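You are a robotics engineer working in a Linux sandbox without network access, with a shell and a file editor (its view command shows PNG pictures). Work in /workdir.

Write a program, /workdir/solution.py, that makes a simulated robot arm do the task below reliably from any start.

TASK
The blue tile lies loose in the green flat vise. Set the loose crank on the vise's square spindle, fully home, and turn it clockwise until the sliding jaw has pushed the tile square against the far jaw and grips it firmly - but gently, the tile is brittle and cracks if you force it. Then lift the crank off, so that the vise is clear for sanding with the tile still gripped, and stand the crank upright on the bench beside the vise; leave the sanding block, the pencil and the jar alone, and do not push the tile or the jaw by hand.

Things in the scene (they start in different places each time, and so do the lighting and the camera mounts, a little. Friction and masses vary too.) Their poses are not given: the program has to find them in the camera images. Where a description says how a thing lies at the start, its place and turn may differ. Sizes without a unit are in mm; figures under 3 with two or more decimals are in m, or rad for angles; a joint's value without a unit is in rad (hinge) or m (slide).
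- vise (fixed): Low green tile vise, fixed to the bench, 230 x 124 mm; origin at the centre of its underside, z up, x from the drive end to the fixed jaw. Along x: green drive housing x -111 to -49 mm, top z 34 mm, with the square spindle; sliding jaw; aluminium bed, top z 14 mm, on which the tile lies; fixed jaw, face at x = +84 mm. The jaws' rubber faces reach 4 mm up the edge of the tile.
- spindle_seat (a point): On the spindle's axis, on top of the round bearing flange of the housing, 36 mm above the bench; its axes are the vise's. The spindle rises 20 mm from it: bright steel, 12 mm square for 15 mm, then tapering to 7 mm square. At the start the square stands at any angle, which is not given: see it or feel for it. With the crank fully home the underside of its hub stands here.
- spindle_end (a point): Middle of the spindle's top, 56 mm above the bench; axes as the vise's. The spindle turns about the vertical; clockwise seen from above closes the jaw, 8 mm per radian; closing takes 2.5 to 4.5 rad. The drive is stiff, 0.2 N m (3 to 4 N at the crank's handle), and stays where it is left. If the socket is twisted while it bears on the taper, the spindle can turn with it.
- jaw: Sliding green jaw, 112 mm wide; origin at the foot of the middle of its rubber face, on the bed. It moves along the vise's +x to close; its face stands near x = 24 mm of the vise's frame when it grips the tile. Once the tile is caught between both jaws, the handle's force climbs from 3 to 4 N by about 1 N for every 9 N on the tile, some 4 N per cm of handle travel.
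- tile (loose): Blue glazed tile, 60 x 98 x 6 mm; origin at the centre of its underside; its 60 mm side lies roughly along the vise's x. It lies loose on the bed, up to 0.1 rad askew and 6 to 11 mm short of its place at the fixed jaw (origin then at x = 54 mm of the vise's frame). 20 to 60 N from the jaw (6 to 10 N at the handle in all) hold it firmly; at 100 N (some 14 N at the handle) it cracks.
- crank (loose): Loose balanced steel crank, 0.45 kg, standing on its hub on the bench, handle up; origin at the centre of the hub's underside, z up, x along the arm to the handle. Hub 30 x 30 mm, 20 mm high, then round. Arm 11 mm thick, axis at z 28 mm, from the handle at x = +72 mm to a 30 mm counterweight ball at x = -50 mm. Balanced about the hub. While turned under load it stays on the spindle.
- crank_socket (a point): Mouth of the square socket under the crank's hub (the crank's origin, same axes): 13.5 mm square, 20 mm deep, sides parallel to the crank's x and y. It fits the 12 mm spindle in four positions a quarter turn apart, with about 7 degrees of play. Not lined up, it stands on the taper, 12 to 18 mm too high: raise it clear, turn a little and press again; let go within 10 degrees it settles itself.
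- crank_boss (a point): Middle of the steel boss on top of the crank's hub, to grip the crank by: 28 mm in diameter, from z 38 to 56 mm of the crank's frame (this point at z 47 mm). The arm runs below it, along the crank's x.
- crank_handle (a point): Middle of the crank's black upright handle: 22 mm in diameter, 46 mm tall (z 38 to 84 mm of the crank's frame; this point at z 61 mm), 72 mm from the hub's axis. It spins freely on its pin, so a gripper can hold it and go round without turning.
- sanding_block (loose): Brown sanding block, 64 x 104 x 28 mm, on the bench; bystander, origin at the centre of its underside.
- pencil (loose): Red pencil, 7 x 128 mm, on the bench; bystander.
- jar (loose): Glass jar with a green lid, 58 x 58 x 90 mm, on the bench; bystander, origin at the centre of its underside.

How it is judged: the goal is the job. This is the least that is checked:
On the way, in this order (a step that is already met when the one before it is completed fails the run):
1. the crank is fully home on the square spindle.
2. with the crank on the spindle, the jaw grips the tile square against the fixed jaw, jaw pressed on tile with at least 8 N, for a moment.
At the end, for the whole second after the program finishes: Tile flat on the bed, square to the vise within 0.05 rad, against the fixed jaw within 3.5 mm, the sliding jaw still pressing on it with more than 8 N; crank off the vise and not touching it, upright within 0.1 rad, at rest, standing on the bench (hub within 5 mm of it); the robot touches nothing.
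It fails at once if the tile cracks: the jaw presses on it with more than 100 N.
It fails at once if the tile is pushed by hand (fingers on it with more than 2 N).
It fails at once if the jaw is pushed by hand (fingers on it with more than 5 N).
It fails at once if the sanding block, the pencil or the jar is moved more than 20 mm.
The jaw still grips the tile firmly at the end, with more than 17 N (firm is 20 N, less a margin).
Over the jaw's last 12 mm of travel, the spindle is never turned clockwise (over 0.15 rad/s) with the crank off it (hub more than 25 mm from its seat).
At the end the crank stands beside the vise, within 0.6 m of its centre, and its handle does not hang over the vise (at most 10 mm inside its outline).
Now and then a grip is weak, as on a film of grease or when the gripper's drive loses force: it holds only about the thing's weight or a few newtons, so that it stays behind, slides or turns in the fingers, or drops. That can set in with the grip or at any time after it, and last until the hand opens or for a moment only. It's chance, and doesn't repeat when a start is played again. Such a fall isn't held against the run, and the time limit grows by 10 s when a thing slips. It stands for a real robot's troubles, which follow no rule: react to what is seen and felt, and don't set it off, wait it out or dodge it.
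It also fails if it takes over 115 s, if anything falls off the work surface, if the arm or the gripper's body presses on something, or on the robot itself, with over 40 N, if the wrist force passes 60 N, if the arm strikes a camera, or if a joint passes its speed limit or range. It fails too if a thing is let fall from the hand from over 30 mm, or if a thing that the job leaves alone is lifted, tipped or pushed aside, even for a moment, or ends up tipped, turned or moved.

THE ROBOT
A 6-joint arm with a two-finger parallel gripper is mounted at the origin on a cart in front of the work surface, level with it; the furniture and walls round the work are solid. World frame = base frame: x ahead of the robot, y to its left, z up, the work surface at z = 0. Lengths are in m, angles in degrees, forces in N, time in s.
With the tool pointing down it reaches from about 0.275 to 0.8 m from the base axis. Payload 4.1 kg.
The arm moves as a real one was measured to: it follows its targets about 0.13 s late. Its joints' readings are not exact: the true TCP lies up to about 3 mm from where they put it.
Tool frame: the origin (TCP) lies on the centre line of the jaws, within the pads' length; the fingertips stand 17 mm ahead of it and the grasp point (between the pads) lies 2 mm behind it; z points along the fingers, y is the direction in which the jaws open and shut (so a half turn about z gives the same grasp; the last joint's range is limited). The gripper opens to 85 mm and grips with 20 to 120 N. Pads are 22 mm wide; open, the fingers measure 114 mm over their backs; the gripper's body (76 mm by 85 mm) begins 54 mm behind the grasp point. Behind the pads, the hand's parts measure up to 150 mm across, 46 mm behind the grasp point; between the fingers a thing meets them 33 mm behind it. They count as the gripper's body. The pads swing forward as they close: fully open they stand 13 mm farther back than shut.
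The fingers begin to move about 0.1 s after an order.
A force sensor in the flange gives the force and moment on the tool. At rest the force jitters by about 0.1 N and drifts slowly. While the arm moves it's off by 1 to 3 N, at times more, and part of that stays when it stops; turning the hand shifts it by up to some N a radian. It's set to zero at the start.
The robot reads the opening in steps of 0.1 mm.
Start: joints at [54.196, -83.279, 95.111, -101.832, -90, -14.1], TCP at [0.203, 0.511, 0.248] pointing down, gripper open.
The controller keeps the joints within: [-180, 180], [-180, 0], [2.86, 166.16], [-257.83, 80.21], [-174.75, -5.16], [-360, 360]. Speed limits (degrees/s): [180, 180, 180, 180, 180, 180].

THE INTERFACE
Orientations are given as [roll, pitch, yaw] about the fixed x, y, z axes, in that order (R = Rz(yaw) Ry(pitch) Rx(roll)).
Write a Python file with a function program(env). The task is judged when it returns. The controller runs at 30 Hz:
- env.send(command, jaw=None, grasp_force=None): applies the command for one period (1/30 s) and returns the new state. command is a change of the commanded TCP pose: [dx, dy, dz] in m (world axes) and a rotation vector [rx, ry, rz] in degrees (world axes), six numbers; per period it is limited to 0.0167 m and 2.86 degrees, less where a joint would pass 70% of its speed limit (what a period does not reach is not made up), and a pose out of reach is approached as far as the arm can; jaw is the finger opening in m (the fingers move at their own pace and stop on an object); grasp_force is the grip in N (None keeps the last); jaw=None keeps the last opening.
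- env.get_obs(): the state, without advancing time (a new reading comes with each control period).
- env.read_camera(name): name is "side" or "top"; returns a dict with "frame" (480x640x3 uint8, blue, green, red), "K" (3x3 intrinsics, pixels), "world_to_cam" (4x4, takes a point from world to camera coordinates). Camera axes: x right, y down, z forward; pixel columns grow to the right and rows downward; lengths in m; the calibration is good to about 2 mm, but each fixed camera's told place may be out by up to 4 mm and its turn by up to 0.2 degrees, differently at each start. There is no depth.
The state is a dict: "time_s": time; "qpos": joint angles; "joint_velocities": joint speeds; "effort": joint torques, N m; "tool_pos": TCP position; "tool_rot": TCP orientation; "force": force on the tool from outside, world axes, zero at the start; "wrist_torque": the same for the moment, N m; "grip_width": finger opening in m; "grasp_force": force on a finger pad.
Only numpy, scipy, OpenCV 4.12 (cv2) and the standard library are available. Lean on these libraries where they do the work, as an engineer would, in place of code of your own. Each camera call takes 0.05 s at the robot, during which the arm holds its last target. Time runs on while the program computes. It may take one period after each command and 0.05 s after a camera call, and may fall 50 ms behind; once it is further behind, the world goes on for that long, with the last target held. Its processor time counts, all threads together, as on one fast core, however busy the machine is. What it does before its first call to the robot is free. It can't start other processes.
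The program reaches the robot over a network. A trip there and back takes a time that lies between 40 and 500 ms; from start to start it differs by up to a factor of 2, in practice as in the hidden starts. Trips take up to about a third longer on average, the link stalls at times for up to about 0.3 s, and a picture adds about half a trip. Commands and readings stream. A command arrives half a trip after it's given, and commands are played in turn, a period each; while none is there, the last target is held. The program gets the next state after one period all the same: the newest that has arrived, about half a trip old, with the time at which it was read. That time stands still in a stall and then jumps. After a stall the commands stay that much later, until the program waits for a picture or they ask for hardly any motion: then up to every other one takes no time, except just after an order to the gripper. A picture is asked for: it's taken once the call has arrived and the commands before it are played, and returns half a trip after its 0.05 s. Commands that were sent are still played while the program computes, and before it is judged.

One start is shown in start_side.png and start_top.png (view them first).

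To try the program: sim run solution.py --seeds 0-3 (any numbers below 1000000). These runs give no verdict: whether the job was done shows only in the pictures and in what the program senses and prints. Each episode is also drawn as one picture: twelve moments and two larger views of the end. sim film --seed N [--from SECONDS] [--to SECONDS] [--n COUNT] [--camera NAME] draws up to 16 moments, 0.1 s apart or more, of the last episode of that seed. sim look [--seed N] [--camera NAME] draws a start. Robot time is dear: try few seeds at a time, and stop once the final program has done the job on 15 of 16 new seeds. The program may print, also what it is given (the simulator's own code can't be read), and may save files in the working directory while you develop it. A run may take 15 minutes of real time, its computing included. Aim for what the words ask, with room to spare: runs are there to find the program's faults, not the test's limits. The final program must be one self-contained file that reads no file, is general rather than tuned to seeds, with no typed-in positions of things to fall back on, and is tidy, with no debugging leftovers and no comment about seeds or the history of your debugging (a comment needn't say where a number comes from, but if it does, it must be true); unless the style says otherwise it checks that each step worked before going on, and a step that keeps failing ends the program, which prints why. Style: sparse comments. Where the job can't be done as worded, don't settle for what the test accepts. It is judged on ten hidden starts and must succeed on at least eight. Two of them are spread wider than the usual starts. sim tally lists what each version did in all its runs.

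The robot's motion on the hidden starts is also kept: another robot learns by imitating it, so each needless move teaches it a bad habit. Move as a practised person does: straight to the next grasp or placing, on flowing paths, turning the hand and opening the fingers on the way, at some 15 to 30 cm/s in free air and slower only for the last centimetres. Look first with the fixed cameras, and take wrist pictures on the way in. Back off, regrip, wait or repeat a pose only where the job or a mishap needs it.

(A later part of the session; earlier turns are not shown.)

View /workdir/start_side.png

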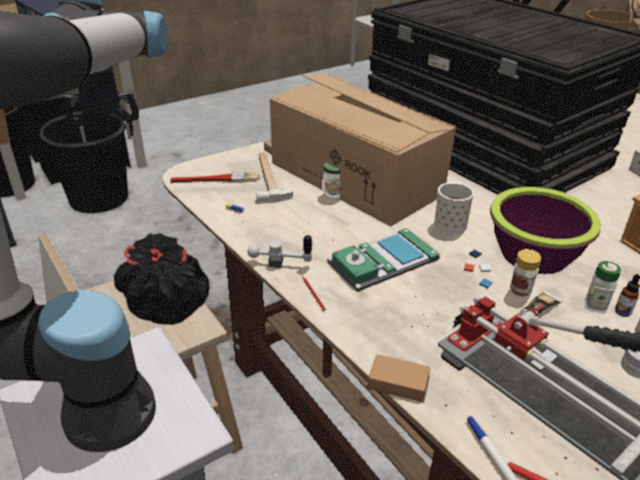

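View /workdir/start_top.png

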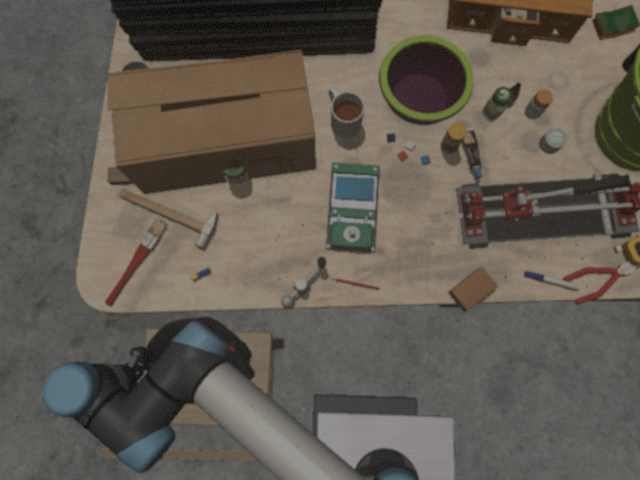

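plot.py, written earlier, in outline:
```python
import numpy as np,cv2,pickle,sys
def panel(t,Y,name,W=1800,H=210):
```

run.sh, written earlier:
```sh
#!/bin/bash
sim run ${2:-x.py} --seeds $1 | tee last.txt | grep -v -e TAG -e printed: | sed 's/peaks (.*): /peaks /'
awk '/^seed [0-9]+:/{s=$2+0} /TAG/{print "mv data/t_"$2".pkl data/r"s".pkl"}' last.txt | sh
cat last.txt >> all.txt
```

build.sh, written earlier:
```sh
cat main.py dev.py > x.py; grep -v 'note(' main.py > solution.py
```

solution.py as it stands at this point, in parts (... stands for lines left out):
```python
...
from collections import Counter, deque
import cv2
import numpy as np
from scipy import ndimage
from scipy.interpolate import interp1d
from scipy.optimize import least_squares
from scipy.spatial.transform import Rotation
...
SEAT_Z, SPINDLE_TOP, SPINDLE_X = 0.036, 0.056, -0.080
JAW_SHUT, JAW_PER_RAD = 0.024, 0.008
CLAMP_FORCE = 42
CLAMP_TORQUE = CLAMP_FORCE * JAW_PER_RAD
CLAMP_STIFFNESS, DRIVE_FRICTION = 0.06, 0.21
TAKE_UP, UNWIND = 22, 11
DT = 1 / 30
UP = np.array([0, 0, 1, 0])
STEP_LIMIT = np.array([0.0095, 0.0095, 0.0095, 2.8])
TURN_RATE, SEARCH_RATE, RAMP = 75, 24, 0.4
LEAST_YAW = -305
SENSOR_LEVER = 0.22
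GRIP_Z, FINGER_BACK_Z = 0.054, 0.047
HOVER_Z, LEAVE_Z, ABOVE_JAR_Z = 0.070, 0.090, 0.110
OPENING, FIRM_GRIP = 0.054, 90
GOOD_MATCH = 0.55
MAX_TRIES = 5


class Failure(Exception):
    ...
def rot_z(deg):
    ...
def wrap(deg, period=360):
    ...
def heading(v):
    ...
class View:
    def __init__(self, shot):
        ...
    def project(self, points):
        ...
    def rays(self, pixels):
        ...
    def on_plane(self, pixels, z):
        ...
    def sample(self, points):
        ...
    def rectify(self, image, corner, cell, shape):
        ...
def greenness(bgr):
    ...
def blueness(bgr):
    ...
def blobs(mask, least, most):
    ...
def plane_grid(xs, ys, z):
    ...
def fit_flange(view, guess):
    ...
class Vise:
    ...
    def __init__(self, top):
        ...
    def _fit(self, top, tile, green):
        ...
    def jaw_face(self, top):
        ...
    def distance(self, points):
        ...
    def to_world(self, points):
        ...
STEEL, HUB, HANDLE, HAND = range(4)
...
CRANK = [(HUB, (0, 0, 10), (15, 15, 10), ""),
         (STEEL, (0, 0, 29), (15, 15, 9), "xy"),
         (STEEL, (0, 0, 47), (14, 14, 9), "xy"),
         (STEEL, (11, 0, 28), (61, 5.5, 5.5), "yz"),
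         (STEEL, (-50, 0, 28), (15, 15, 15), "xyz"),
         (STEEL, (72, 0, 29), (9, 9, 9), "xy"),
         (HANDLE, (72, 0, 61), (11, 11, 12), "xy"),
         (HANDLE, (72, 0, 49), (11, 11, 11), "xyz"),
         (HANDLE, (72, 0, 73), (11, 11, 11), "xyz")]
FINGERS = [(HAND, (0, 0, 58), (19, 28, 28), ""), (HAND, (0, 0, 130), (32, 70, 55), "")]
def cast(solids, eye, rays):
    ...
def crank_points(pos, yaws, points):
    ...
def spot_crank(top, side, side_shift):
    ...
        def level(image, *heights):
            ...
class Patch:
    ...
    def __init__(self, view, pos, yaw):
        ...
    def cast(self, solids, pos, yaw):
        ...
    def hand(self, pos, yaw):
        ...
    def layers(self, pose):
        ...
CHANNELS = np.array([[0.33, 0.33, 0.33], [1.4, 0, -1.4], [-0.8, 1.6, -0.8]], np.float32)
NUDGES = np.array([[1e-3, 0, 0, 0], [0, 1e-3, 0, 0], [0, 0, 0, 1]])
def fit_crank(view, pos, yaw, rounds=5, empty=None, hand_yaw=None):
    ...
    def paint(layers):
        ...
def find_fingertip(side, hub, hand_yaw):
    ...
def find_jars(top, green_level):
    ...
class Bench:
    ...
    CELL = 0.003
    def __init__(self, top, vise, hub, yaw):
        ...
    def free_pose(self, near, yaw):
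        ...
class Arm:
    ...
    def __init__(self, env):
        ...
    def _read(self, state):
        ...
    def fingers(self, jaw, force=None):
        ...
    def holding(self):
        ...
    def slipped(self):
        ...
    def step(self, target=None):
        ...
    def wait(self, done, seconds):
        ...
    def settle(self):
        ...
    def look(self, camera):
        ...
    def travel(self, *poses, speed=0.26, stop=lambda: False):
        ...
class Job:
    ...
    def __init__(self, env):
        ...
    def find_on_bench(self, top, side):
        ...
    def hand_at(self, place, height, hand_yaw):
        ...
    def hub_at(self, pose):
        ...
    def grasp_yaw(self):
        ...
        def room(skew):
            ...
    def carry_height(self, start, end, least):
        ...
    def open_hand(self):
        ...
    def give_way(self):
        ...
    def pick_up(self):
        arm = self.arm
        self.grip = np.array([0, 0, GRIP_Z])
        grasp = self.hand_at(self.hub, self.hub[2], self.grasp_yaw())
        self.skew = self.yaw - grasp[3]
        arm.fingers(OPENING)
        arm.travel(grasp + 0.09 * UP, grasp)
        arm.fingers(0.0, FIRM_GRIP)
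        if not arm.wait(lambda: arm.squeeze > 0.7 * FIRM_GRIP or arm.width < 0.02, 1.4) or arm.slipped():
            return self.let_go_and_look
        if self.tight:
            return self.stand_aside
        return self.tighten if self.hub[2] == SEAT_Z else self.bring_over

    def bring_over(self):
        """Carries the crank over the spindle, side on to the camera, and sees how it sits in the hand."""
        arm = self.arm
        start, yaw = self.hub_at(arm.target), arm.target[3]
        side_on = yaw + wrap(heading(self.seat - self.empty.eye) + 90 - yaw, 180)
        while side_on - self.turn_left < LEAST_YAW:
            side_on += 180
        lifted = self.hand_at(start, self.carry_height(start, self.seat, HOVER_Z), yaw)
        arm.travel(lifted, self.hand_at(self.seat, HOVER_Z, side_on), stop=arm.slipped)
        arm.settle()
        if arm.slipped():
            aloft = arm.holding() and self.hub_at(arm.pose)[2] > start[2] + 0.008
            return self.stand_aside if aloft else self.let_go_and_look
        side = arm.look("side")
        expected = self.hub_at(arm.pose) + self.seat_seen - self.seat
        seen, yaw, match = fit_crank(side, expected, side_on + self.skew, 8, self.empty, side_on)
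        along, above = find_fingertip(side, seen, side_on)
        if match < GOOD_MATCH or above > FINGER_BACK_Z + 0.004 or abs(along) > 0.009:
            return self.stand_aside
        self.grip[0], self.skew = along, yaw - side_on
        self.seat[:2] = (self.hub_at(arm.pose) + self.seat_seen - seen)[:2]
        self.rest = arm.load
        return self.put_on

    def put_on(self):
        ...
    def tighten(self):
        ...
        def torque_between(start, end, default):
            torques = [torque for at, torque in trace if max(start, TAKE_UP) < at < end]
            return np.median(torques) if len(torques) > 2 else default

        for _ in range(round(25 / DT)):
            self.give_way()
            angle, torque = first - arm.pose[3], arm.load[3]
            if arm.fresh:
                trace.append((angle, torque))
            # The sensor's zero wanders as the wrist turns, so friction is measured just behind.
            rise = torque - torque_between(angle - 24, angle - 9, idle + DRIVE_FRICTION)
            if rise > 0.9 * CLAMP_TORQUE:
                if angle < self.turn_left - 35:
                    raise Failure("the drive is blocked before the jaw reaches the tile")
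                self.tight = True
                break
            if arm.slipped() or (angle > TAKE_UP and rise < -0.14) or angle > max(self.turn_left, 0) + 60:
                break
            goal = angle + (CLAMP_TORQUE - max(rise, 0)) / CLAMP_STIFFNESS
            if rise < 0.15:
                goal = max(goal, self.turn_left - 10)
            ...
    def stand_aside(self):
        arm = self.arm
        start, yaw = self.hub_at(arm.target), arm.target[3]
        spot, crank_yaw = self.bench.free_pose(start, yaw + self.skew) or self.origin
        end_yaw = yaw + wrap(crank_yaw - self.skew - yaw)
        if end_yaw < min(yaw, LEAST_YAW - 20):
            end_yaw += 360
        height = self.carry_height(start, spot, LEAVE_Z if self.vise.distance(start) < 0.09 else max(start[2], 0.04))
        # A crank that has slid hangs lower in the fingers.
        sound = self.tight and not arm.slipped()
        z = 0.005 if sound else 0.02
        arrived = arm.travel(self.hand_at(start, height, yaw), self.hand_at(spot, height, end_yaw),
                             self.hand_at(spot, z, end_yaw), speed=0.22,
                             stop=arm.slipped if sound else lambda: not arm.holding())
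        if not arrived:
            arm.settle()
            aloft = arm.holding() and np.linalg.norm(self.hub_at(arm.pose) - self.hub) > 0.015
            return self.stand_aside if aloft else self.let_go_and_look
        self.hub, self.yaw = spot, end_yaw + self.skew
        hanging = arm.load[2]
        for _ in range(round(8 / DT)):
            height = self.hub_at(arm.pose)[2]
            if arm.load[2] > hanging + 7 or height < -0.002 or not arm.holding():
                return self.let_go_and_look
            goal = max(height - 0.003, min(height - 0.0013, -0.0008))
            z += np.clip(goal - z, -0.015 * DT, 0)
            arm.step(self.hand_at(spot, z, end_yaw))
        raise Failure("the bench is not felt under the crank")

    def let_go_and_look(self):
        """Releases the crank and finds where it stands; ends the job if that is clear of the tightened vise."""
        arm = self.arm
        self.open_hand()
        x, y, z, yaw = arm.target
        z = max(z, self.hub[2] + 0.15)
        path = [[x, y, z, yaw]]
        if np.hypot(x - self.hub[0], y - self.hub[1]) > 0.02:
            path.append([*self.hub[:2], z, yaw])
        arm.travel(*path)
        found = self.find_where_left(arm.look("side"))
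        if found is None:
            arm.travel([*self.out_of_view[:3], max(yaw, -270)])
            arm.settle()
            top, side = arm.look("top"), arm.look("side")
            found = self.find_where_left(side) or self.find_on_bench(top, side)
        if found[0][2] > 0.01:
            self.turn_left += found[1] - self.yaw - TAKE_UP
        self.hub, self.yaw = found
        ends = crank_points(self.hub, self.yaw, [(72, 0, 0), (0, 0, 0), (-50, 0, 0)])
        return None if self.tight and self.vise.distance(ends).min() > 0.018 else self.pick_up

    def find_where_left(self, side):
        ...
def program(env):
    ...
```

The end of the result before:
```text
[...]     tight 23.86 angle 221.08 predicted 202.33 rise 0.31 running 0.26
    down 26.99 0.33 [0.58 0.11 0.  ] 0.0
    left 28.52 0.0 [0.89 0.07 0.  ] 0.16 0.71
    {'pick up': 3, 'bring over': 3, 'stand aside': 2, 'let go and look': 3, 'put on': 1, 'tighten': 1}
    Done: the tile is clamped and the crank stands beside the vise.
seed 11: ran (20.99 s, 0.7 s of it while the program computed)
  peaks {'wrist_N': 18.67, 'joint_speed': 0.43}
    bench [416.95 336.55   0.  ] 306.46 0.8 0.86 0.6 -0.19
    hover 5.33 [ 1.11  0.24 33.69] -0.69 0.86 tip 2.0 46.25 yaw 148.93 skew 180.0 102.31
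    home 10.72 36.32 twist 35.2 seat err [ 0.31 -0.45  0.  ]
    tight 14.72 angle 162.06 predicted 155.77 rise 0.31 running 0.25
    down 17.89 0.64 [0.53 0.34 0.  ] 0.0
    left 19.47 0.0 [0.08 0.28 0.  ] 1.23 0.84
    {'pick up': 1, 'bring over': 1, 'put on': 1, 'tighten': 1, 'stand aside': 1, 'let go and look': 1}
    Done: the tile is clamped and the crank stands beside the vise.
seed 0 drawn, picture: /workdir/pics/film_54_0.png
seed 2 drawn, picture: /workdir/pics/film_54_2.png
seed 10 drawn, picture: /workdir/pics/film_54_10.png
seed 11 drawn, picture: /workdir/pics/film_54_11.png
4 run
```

```bash
cd /workdir; python3 plot.py data/r10.pkl 3 15 o1.png; python3 plot.py data/r0.pkl 3 30 o2.png; python3 - <<'E'
from plot import *
np.set_printoptions(precision=1,suppress=True,linewidth=220)
for i in (10,0,2,11):
    t,c,p,y,F,T,w,gf=arrays(pickle.load(open(f'data/r{i}.pkl','rb'))[0])
    for k in np.flatnonzero((gf[1:]>10)&(gf[:-1]<=10)): print(i,t[k],gf[k:k+26],'\n    ',w[k:k+26]*1e3)
E
```

View /workdir/o1.png

View /workdir/o2.png

View /workdir/pics/film_54_0.png

```text
10 3.7417 [  0.   22.6 108.6 109.8 109.8 109.8  97.4  97.1  51.8  42.1  38.6  37.   34.5  32.9  30.4  26.6  22.   17.1  25.3  33.   35.7  36.3  36.3  36.3  36.3  36.3] 
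     [32.  27.2 25.  24.9 24.9 24.9 24.9 24.9 26.2 26.5 26.6 26.6 26.6 26.6 26.6 26.6 26.6 26.6 25.8 24.9 24.4 24.1 23.8 23.8 23.7 23.7]
10 8.0083 [ 0.  19.4 88.8 88.7 88.7 88.7 88.7 89.1 89.1 45.8 19.  16.3 14.8 13.6 12.3 10.4  8.   6.5  9.3  0.   0.   0.   0.   0.   0.   0. ] 
     [32.  27.1 25.2 25.2 25.2 25.2 25.2 25.2 25.2 26.3 27.2 27.4 27.4 27.4 27.4 27.4 27.4 27.2 26.5 22.5 17.  11.7  6.4  1.3  0.1  0. ]
10 11.6833 [  0.   22.7 108.5 110.6 110.6 110.6 110.6 110.6 110.6 110.6 110.6 110.6 110.6 110.6 110.6 110.6 110.6 110.6 110.6 110.6 110.6 110.6 110.6 110.6 110.6 110.6] 
     [32.  27.2 25.  24.9 24.9 24.9 24.9 24.9 24.9 24.9 24.9 24.9 24.9 24.9 24.9 24.9 24.9 24.9 24.9 24.9 24.9 24.9 24.9 24.9 24.9 24.9]
0 3.8333 [ 0.  78.6 88.2 88.3 88.3 88.3 88.3 88.3 88.3 87.7 87.8 87.8 87.8 87.8 87.8 87.8 87.8 87.8 87.8 87.8 87.8 87.8 87.8 87.8 87.8 87.9] 
     [29.5 25.5 25.2 25.2 25.2 25.2 25.2 25.2 25.2 25.2 25.2 25.2 25.2 25.2 25.2 25.2 25.2 25.2 25.2 25.2 25.2 25.2 25.2 25.2 25.2 25.2]
2 3.25 [ 1.2 81.9 96.4 96.4 96.4 96.4 96.4 96.4 96.5 96.6 96.6 96.6 96.6 96.6 96.6 96.6 96.6 96.6 96.6 96.7 96.7 96.7 96.7 96.8 96.8 96.8] 
     [29.5 25.3 24.9 24.9 24.9 24.9 24.9 24.9 24.9 24.9 24.9 24.9 24.9 24.9 24.9 24.9 24.9 24.9 24.9 24.9 24.9 24.9 24.9 24.9 24.9 24.9]
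11 3.3917 [  1.6 102.1 102.1 102.1 102.1 102.1 102.1 102.1 102.1 102.1 102.2 102.2 102.2 102.2 102.2 102.2 102.2 102.2 102.2 102.2 102.3 102.3 102.4 102.4 102.4 102.4] 
     [28.3 24.9 24.9 24.9 24.9 24.9 24.9 24.9 24.9 24.9 24.9 24.9 24.9 24.9 24.9 24.9 24.9 24.9 24.9 24.9 24.9 24.9 24.9 24.9 24.9 24.9]
```

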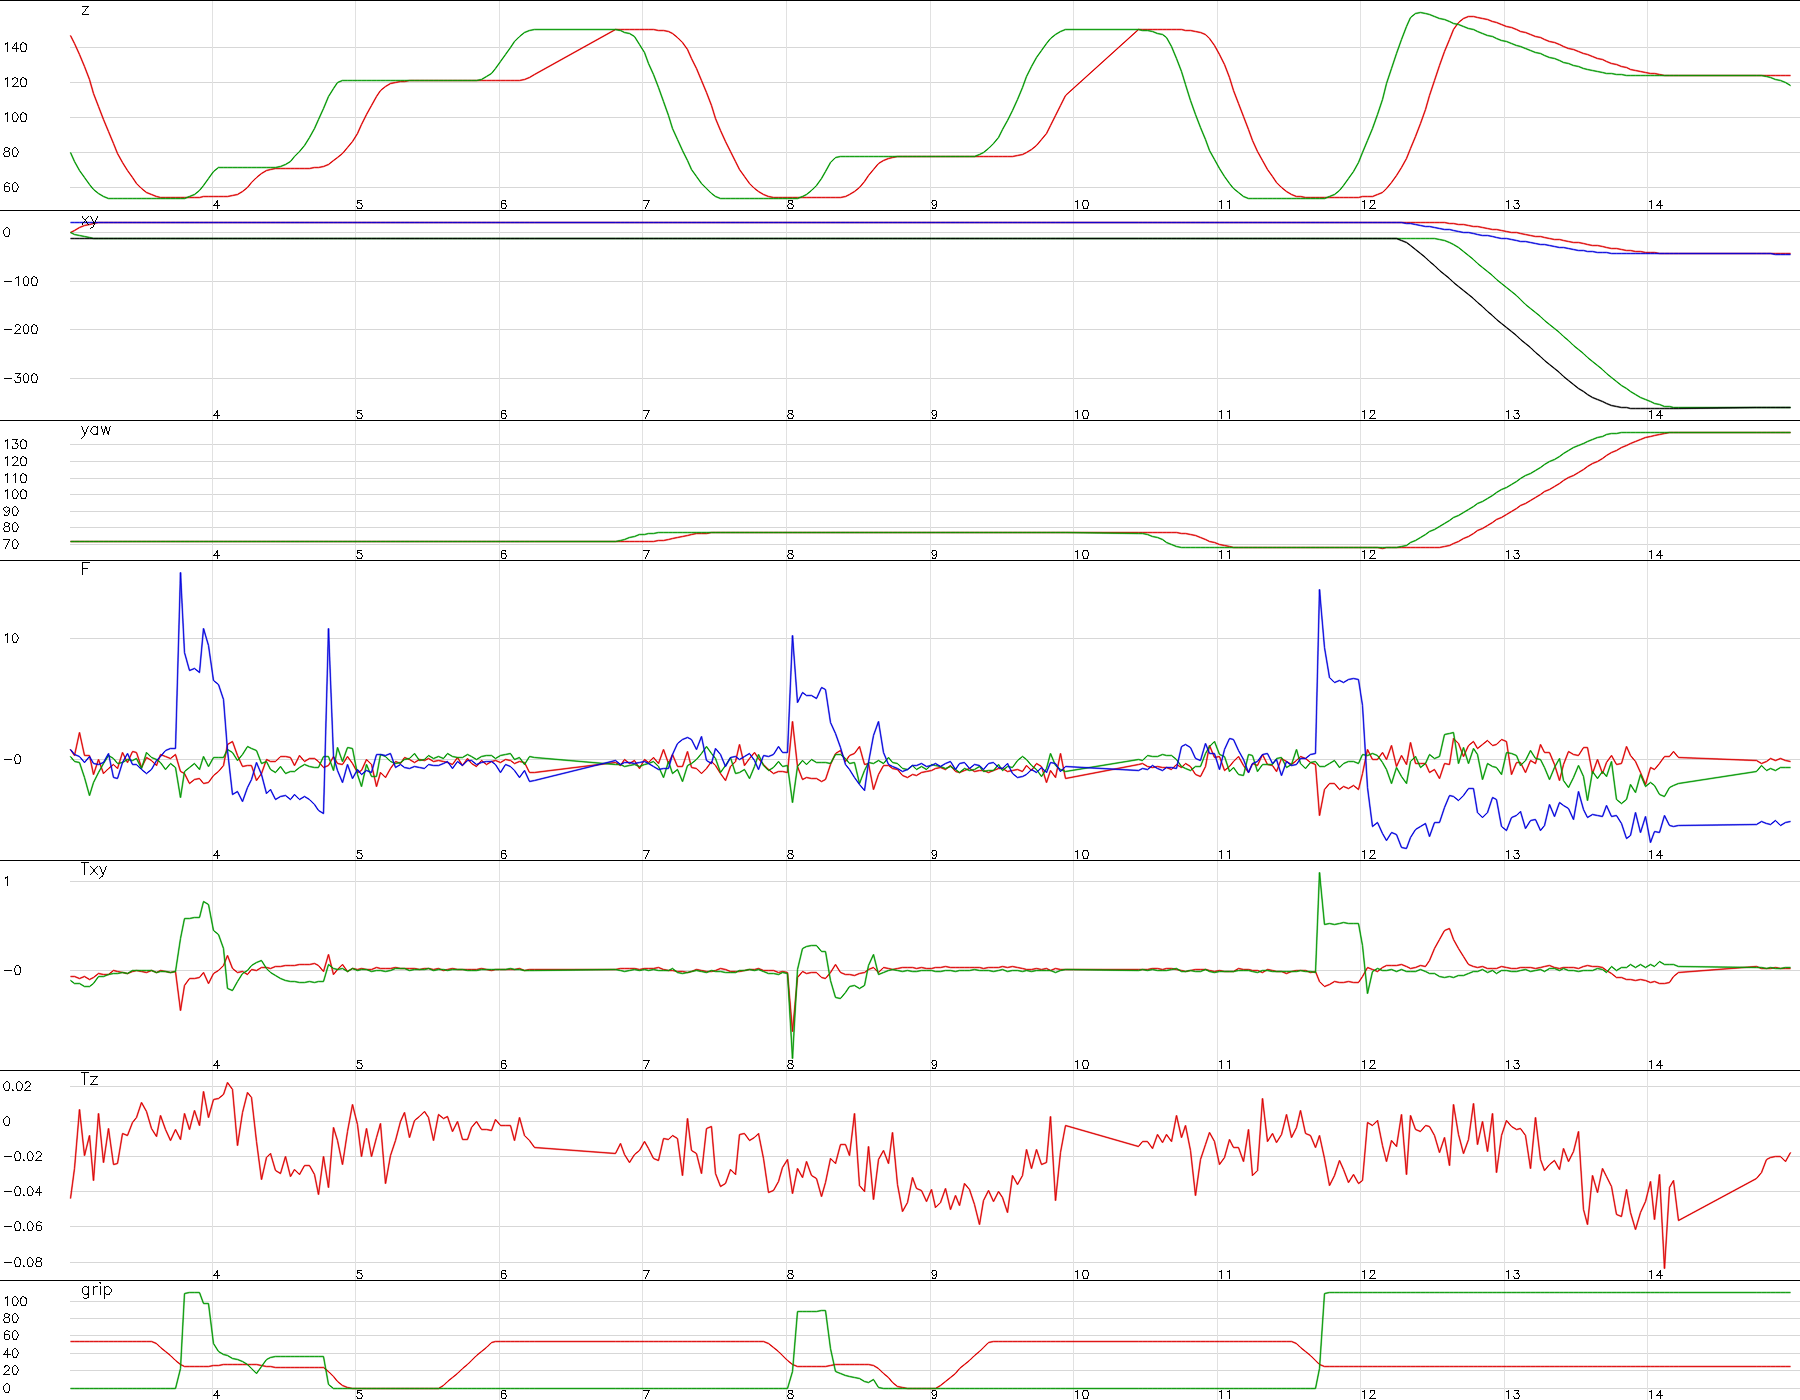

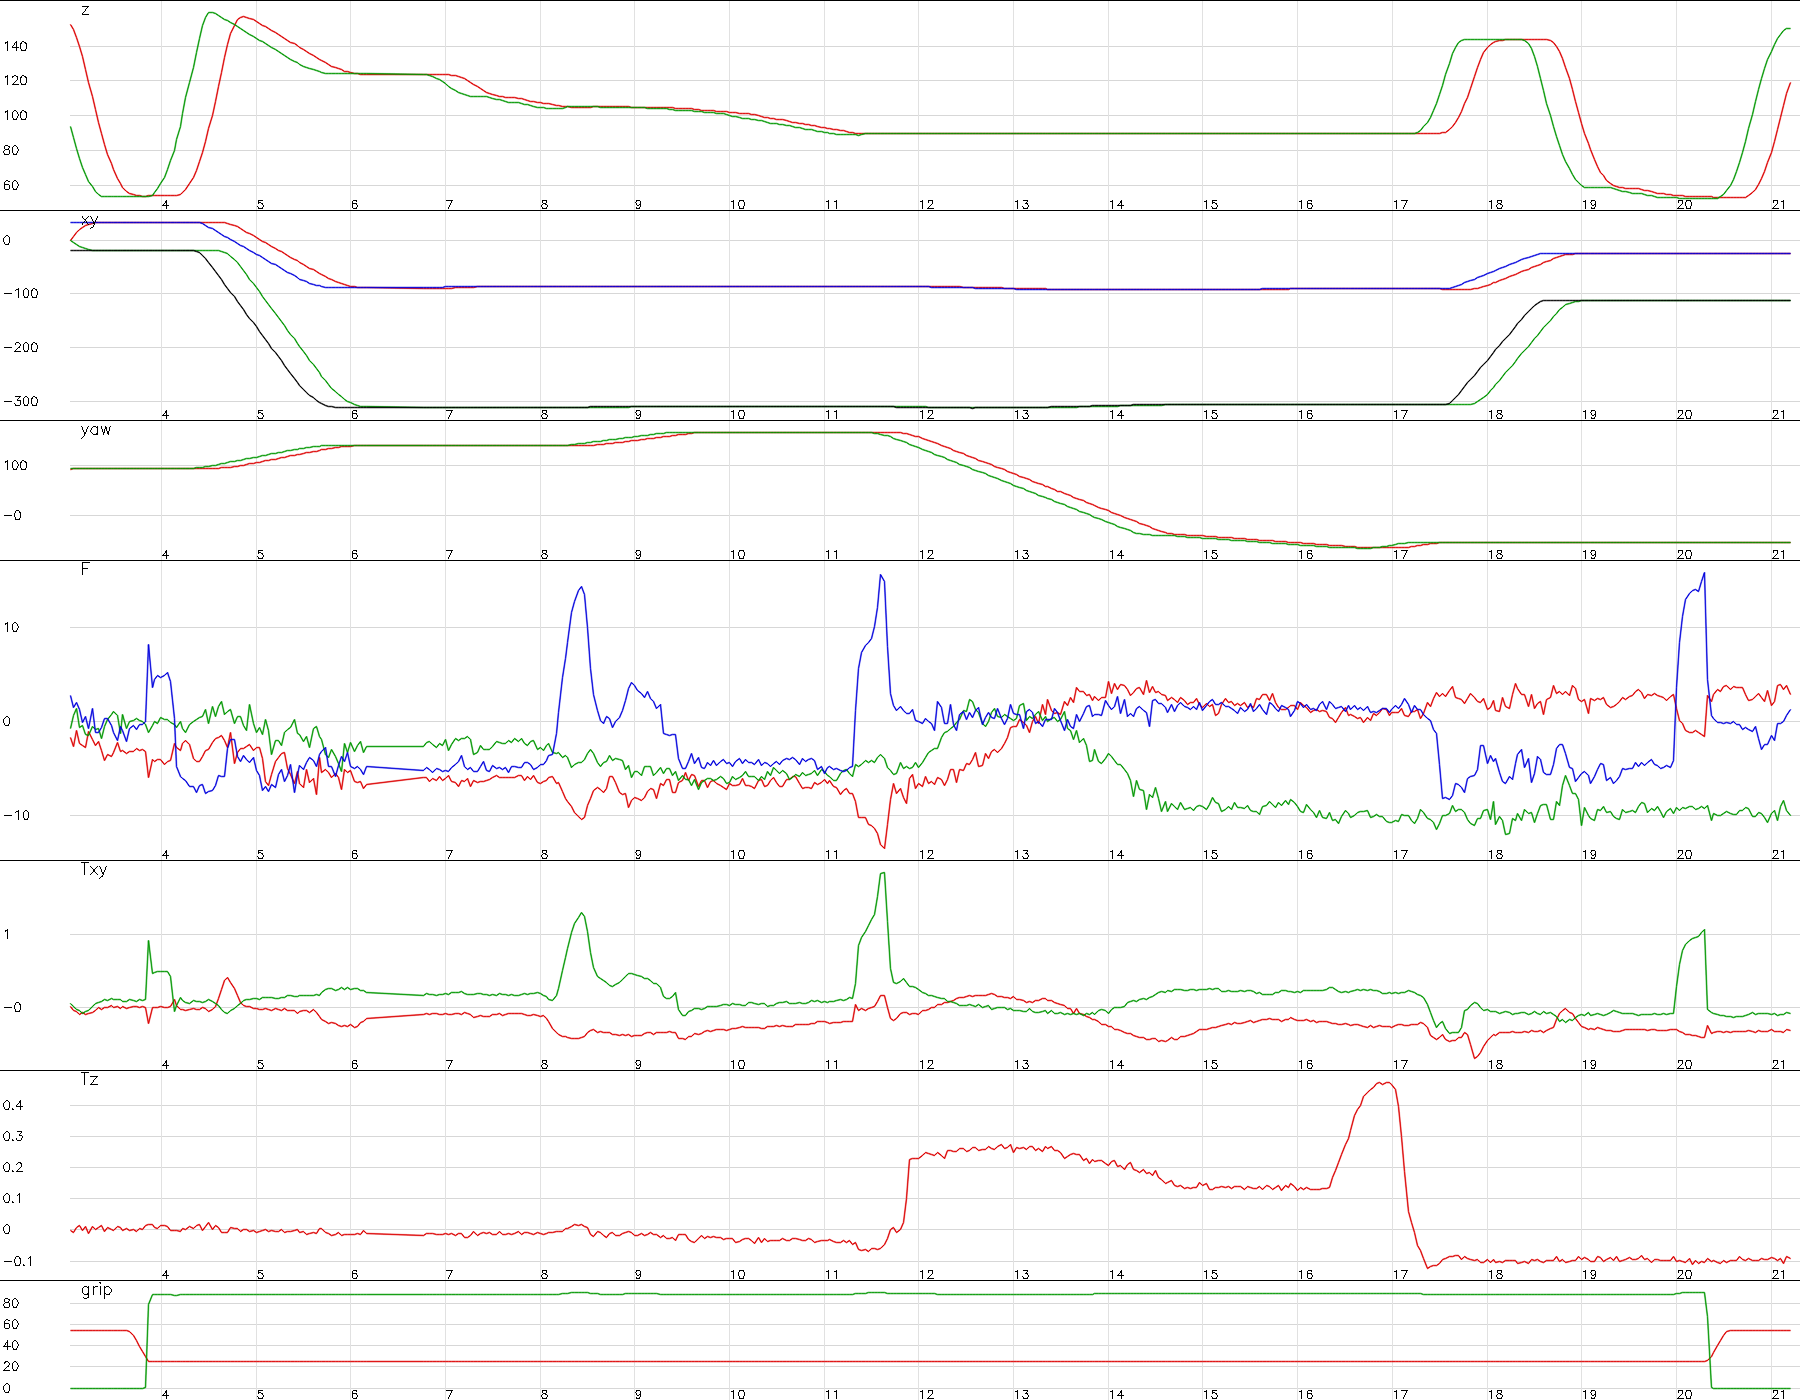

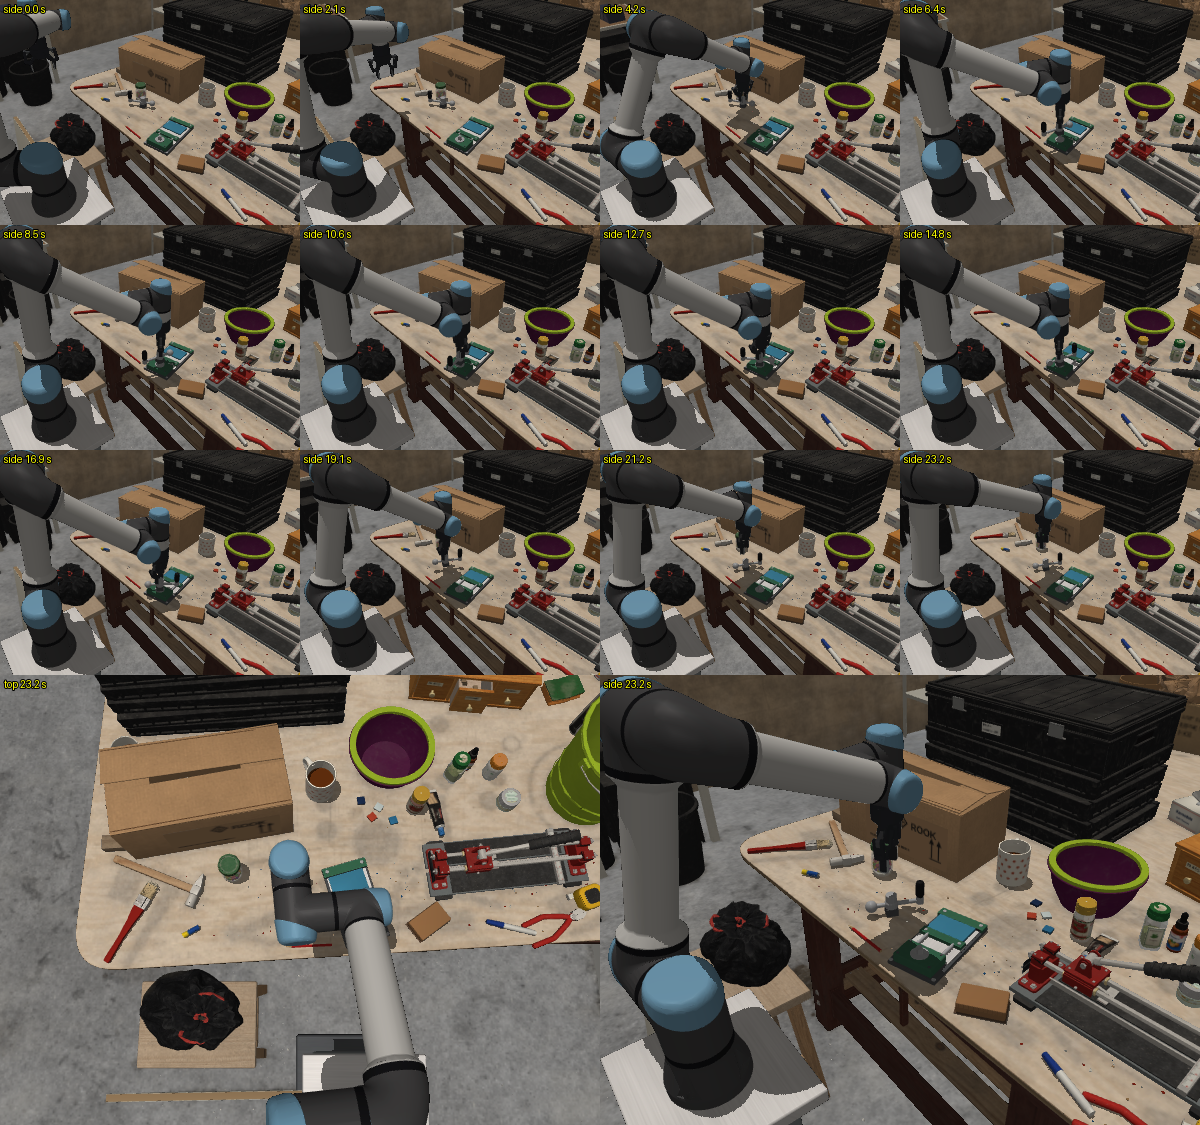

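```bash
cd /workdir; python3 - <<'E'
s=open('main.py').read()
def rep(a,b):
    global s
    assert s.count(a)==1,a
    s=s.replace(a,b)
rep('''            aloft = arm.holding() and self.hub_at(arm.pose)[2] > start[2] + 0.008
            return self.stand_aside if aloft else self.let_go_and_look
''','''            return self.after_slip
''')
rep('''            arm.settle()
            aloft = arm.holding() and np.linalg.norm(self.hub_at(arm.pose) - self.hub) > 0.015
            return self.stand_aside if aloft else self.let_go_and_look
''','''            return self.after_slip
''')
rep('''    def let_go_and_look(self):''','''    def after_slip(self):
        arm = self.arm
        arm.settle()
        aloft = arm.holding() and np.linalg.norm(self.hub_at(arm.pose) - self.hub) > 0.025
        return self.stand_aside if aloft else self.let_go_and_look

    def let_go_and_look(self):''')
rep('''UNWIND))
        return self.stand_aside''','''UNWIND))
        return self.let_go_and_look if arm.slipped() else self.stand_aside''')
rep('self.turn_left - 10)','self.turn_left - 7)')
rep('self.seat, HOVER_Z), yaw)','self.seat, max(LIFT_Z, start[2] + 0.018)), yaw)')
rep('HOVER_Z, LEAVE_Z, ABOVE_JAR_Z = ','LIFT_Z, HOVER_Z, LEAVE_Z, ABOVE_JAR_Z = 0.055, ')
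open('main.py','w').write(s)
E
cat > inj.py <<'E'

_send=_Env.send
def send(s,c,**k):
    tag='%.5f'%s.P[0][2]['world_to_cam'][0][3]
    mode={'0.11399':'turn','0.13821':'taper','0.19448':'liftoff','0.12743':'carry'}[tag]
    o=s.e.get_obs();n=getattr(s,'n',None);z=o['tool_pos'][2]
    s.turned=getattr(s,'turned',0)+(z<.093 and o['grasp_force']>50)*-c[5]
    if n is None and o['grasp_force']>50 and {'turn':s.turned>90,'taper':len(s.P)>2 and z<.1075,'liftoff':s.turned>100 and c[2]>.0003,'carry':len(s.P)==2 and z>.1 and s.c[1]<.24}[mode]:
        s.n=0;k={'jaw':.0295};print('INJECT',mode,o['time_s'])
    elif n is not None and n<99:
        s.n+=1
        if k.get('jaw') is not None: s.n=99
        elif s.n==12: k={'jaw':0.}
    return _send(s,c,**k)
_Env.send=send
E
sh build.sh; cat x.py inj.py > xi.py; ./run.sh 6-9 xi.py
```

```text
seed 6: stopped at 10.12 s: the program stopped with an error, or used up its computing time (10.12 s, 0.46 s of it while the program computed)
  peaks {'wrist_N': 21.5, 'joint_speed': 0.42}
    Traceback (most recent call last):
      File "/workdir/xi.py", line 743, in program
        try: _program(e)
             ~~~~~~~~^^^
      File "/workdir/xi.py", line 724, in program
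        stage = stage()
      File "/workdir/xi.py", line 625, in tighten
        note('slip in turn',arm.time,angle,rise,arm.slipped())
        ~~~~^^^^^^^^^^^^^^^^^^^^^^^^^^^^^^^^^^^^^^^^^^^^^^^^^^
      File "/workdir/xi.py", line 732, in note
        def note(*a): print(*[np.round(x,2) if not isinstance(x,str) else x for x in a])
                              ~~~~~~~~^^^^^
    numpy._core._exceptions._UFuncOutputCastingError: Cannot cast ufunc 'multiply' output from dtype('float64') to dtype('bool') with casting rule 'same_kind'
    bench [468.77 322.36   0.  ] 230.96 0.78 0.86 2.18 -0.29
    hover 5.59 [ 2.29 -0.59 33.63] -0.72 0.8 tip 1.25 48.0 yaw -36.88 skew 180.0 103.06
    home 8.74 36.5 twist 1.07 seat err [-1.03  0.35  0.  ]
    INJECT turn 9.775
seed 7: stopped at 19.17 s: the program stopped with an error, or used up its computing time (19.17 s, 0.93 s of it while the program computed)
  peaks {'wrist_N': 19.8, 'joint_speed': 0.56}
    Traceback (most recent call last):
      File "/workdir/xi.py", line 743, in program
        try: _program(e)
             ~~~~~~~~^^^
      File "/workdir/xi.py", line 724, in program
        stage = stage()
      File "/workdir/xi.py", line 625, in tighten
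        note('slip in turn',arm.time,angle,rise,arm.slipped())
        ~~~~^^^^^^^^^^^^^^^^^^^^^^^^^^^^^^^^^^^^^^^^^^^^^^^^^^
      File "/workdir/xi.py", line 732, in note
        def note(*a): print(*[np.round(x,2) if not isinstance(x,str) else x for x in a])
                              ~~~~~~~~^^^^^
    numpy._core._exceptions._UFuncOutputCastingError: Cannot cast ufunc 'multiply' output from dtype('float64') to dtype('bool') with casting rule 'same_kind'
    bench [511.98 332.72   0.  ] 234.95 0.84 0.87 2.04 1.42
    hover 6.18 [-0.78  0.28 33.71] -1.03 0.83 tip -1.0 46.5 yaw 145.06 skew 180.0 105.55
    INJECT taper 7.6917
    left 9.52 36.0 [-0.46 -0.35  0.  ] -26.7 0.82
seed 8: ran (26.42 s, 1.14 s of it while the program computed)
  peaks {'wrist_N': 17.83, 'joint_speed': 0.42}
    bench [472.79 351.23   0.  ] 303.17 0.8 0.85 0.84 -0.55
    hover 5.8 [-4.83 -2.45 33.62] -0.66 0.86 tip -6.0 46.75 yaw 139.17 skew 180.0 99.7
    home 11.59 36.62 twist 56.0 seat err [-1.02  0.15  0.  ]
    tight 16.56 angle 237.08 predicted 225.6 rise 0.3 running 0.08
    INJECT liftoff 17.025
    left 19.24 36.0 [ 0.08 -1.05  0.  ] 12.23 0.84
    down 23.48 0.53 [0.55 0.22 0.  ] 0.0
    left 24.92 0.0 [ 0.49 -0.62  0.  ] 0.09 0.82
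    {'pick up': 2, 'bring over': 1, 'put on': 1, 'tighten': 1, 'stand aside': 3, 'after slip': 2, 'let go and look': 2}
    Done: the tile is clamped and the crank stands beside the vise.
seed 9: ran (24.46 s, 0.69 s of it while the program computed)
  peaks {'wrist_N': 20.35, 'joint_speed': 0.57}
    bench [418.96 282.85   0.  ] 247.13 0.8 0.87 1.45 -0.19
    left 5.12 0.0 [ 0.7  -0.48  0.  ] 0.65 0.85
    hover 8.54 [ 0.65 -0.99 33.6 ] -0.83 0.86 tip 0.5 46.0 yaw 142.67 skew 180.0 96.66
    home 14.04 36.48 twist 57.6 seat err [-1.46 -0.16  0.  ]
    tight 18.71 angle 242.28 predicted 234.55 rise 0.31 running 0.3
    down 21.61 0.63 [0.52 0.22 0.  ] 0.0
    left 22.97 0.0 [ 0.38 -0.02  0.  ] 0.59 0.83
    {'pick up': 2, 'bring over': 2, 'after slip': 1, 'let go and look': 2, 'put on': 1, 'tighten': 1, 'stand aside': 1}
    Done: the tile is clamped and the crank stands beside the vise.
seed 6 drawn, picture: /workdir/pics/film_58_6.png
seed 7 drawn, picture: /workdir/pics/film_58_7.png
seed 8 drawn, picture: /workdir/pics/film_58_8.png
seed 9 drawn, picture: /workdir/pics/film_58_9.png
4 run
```

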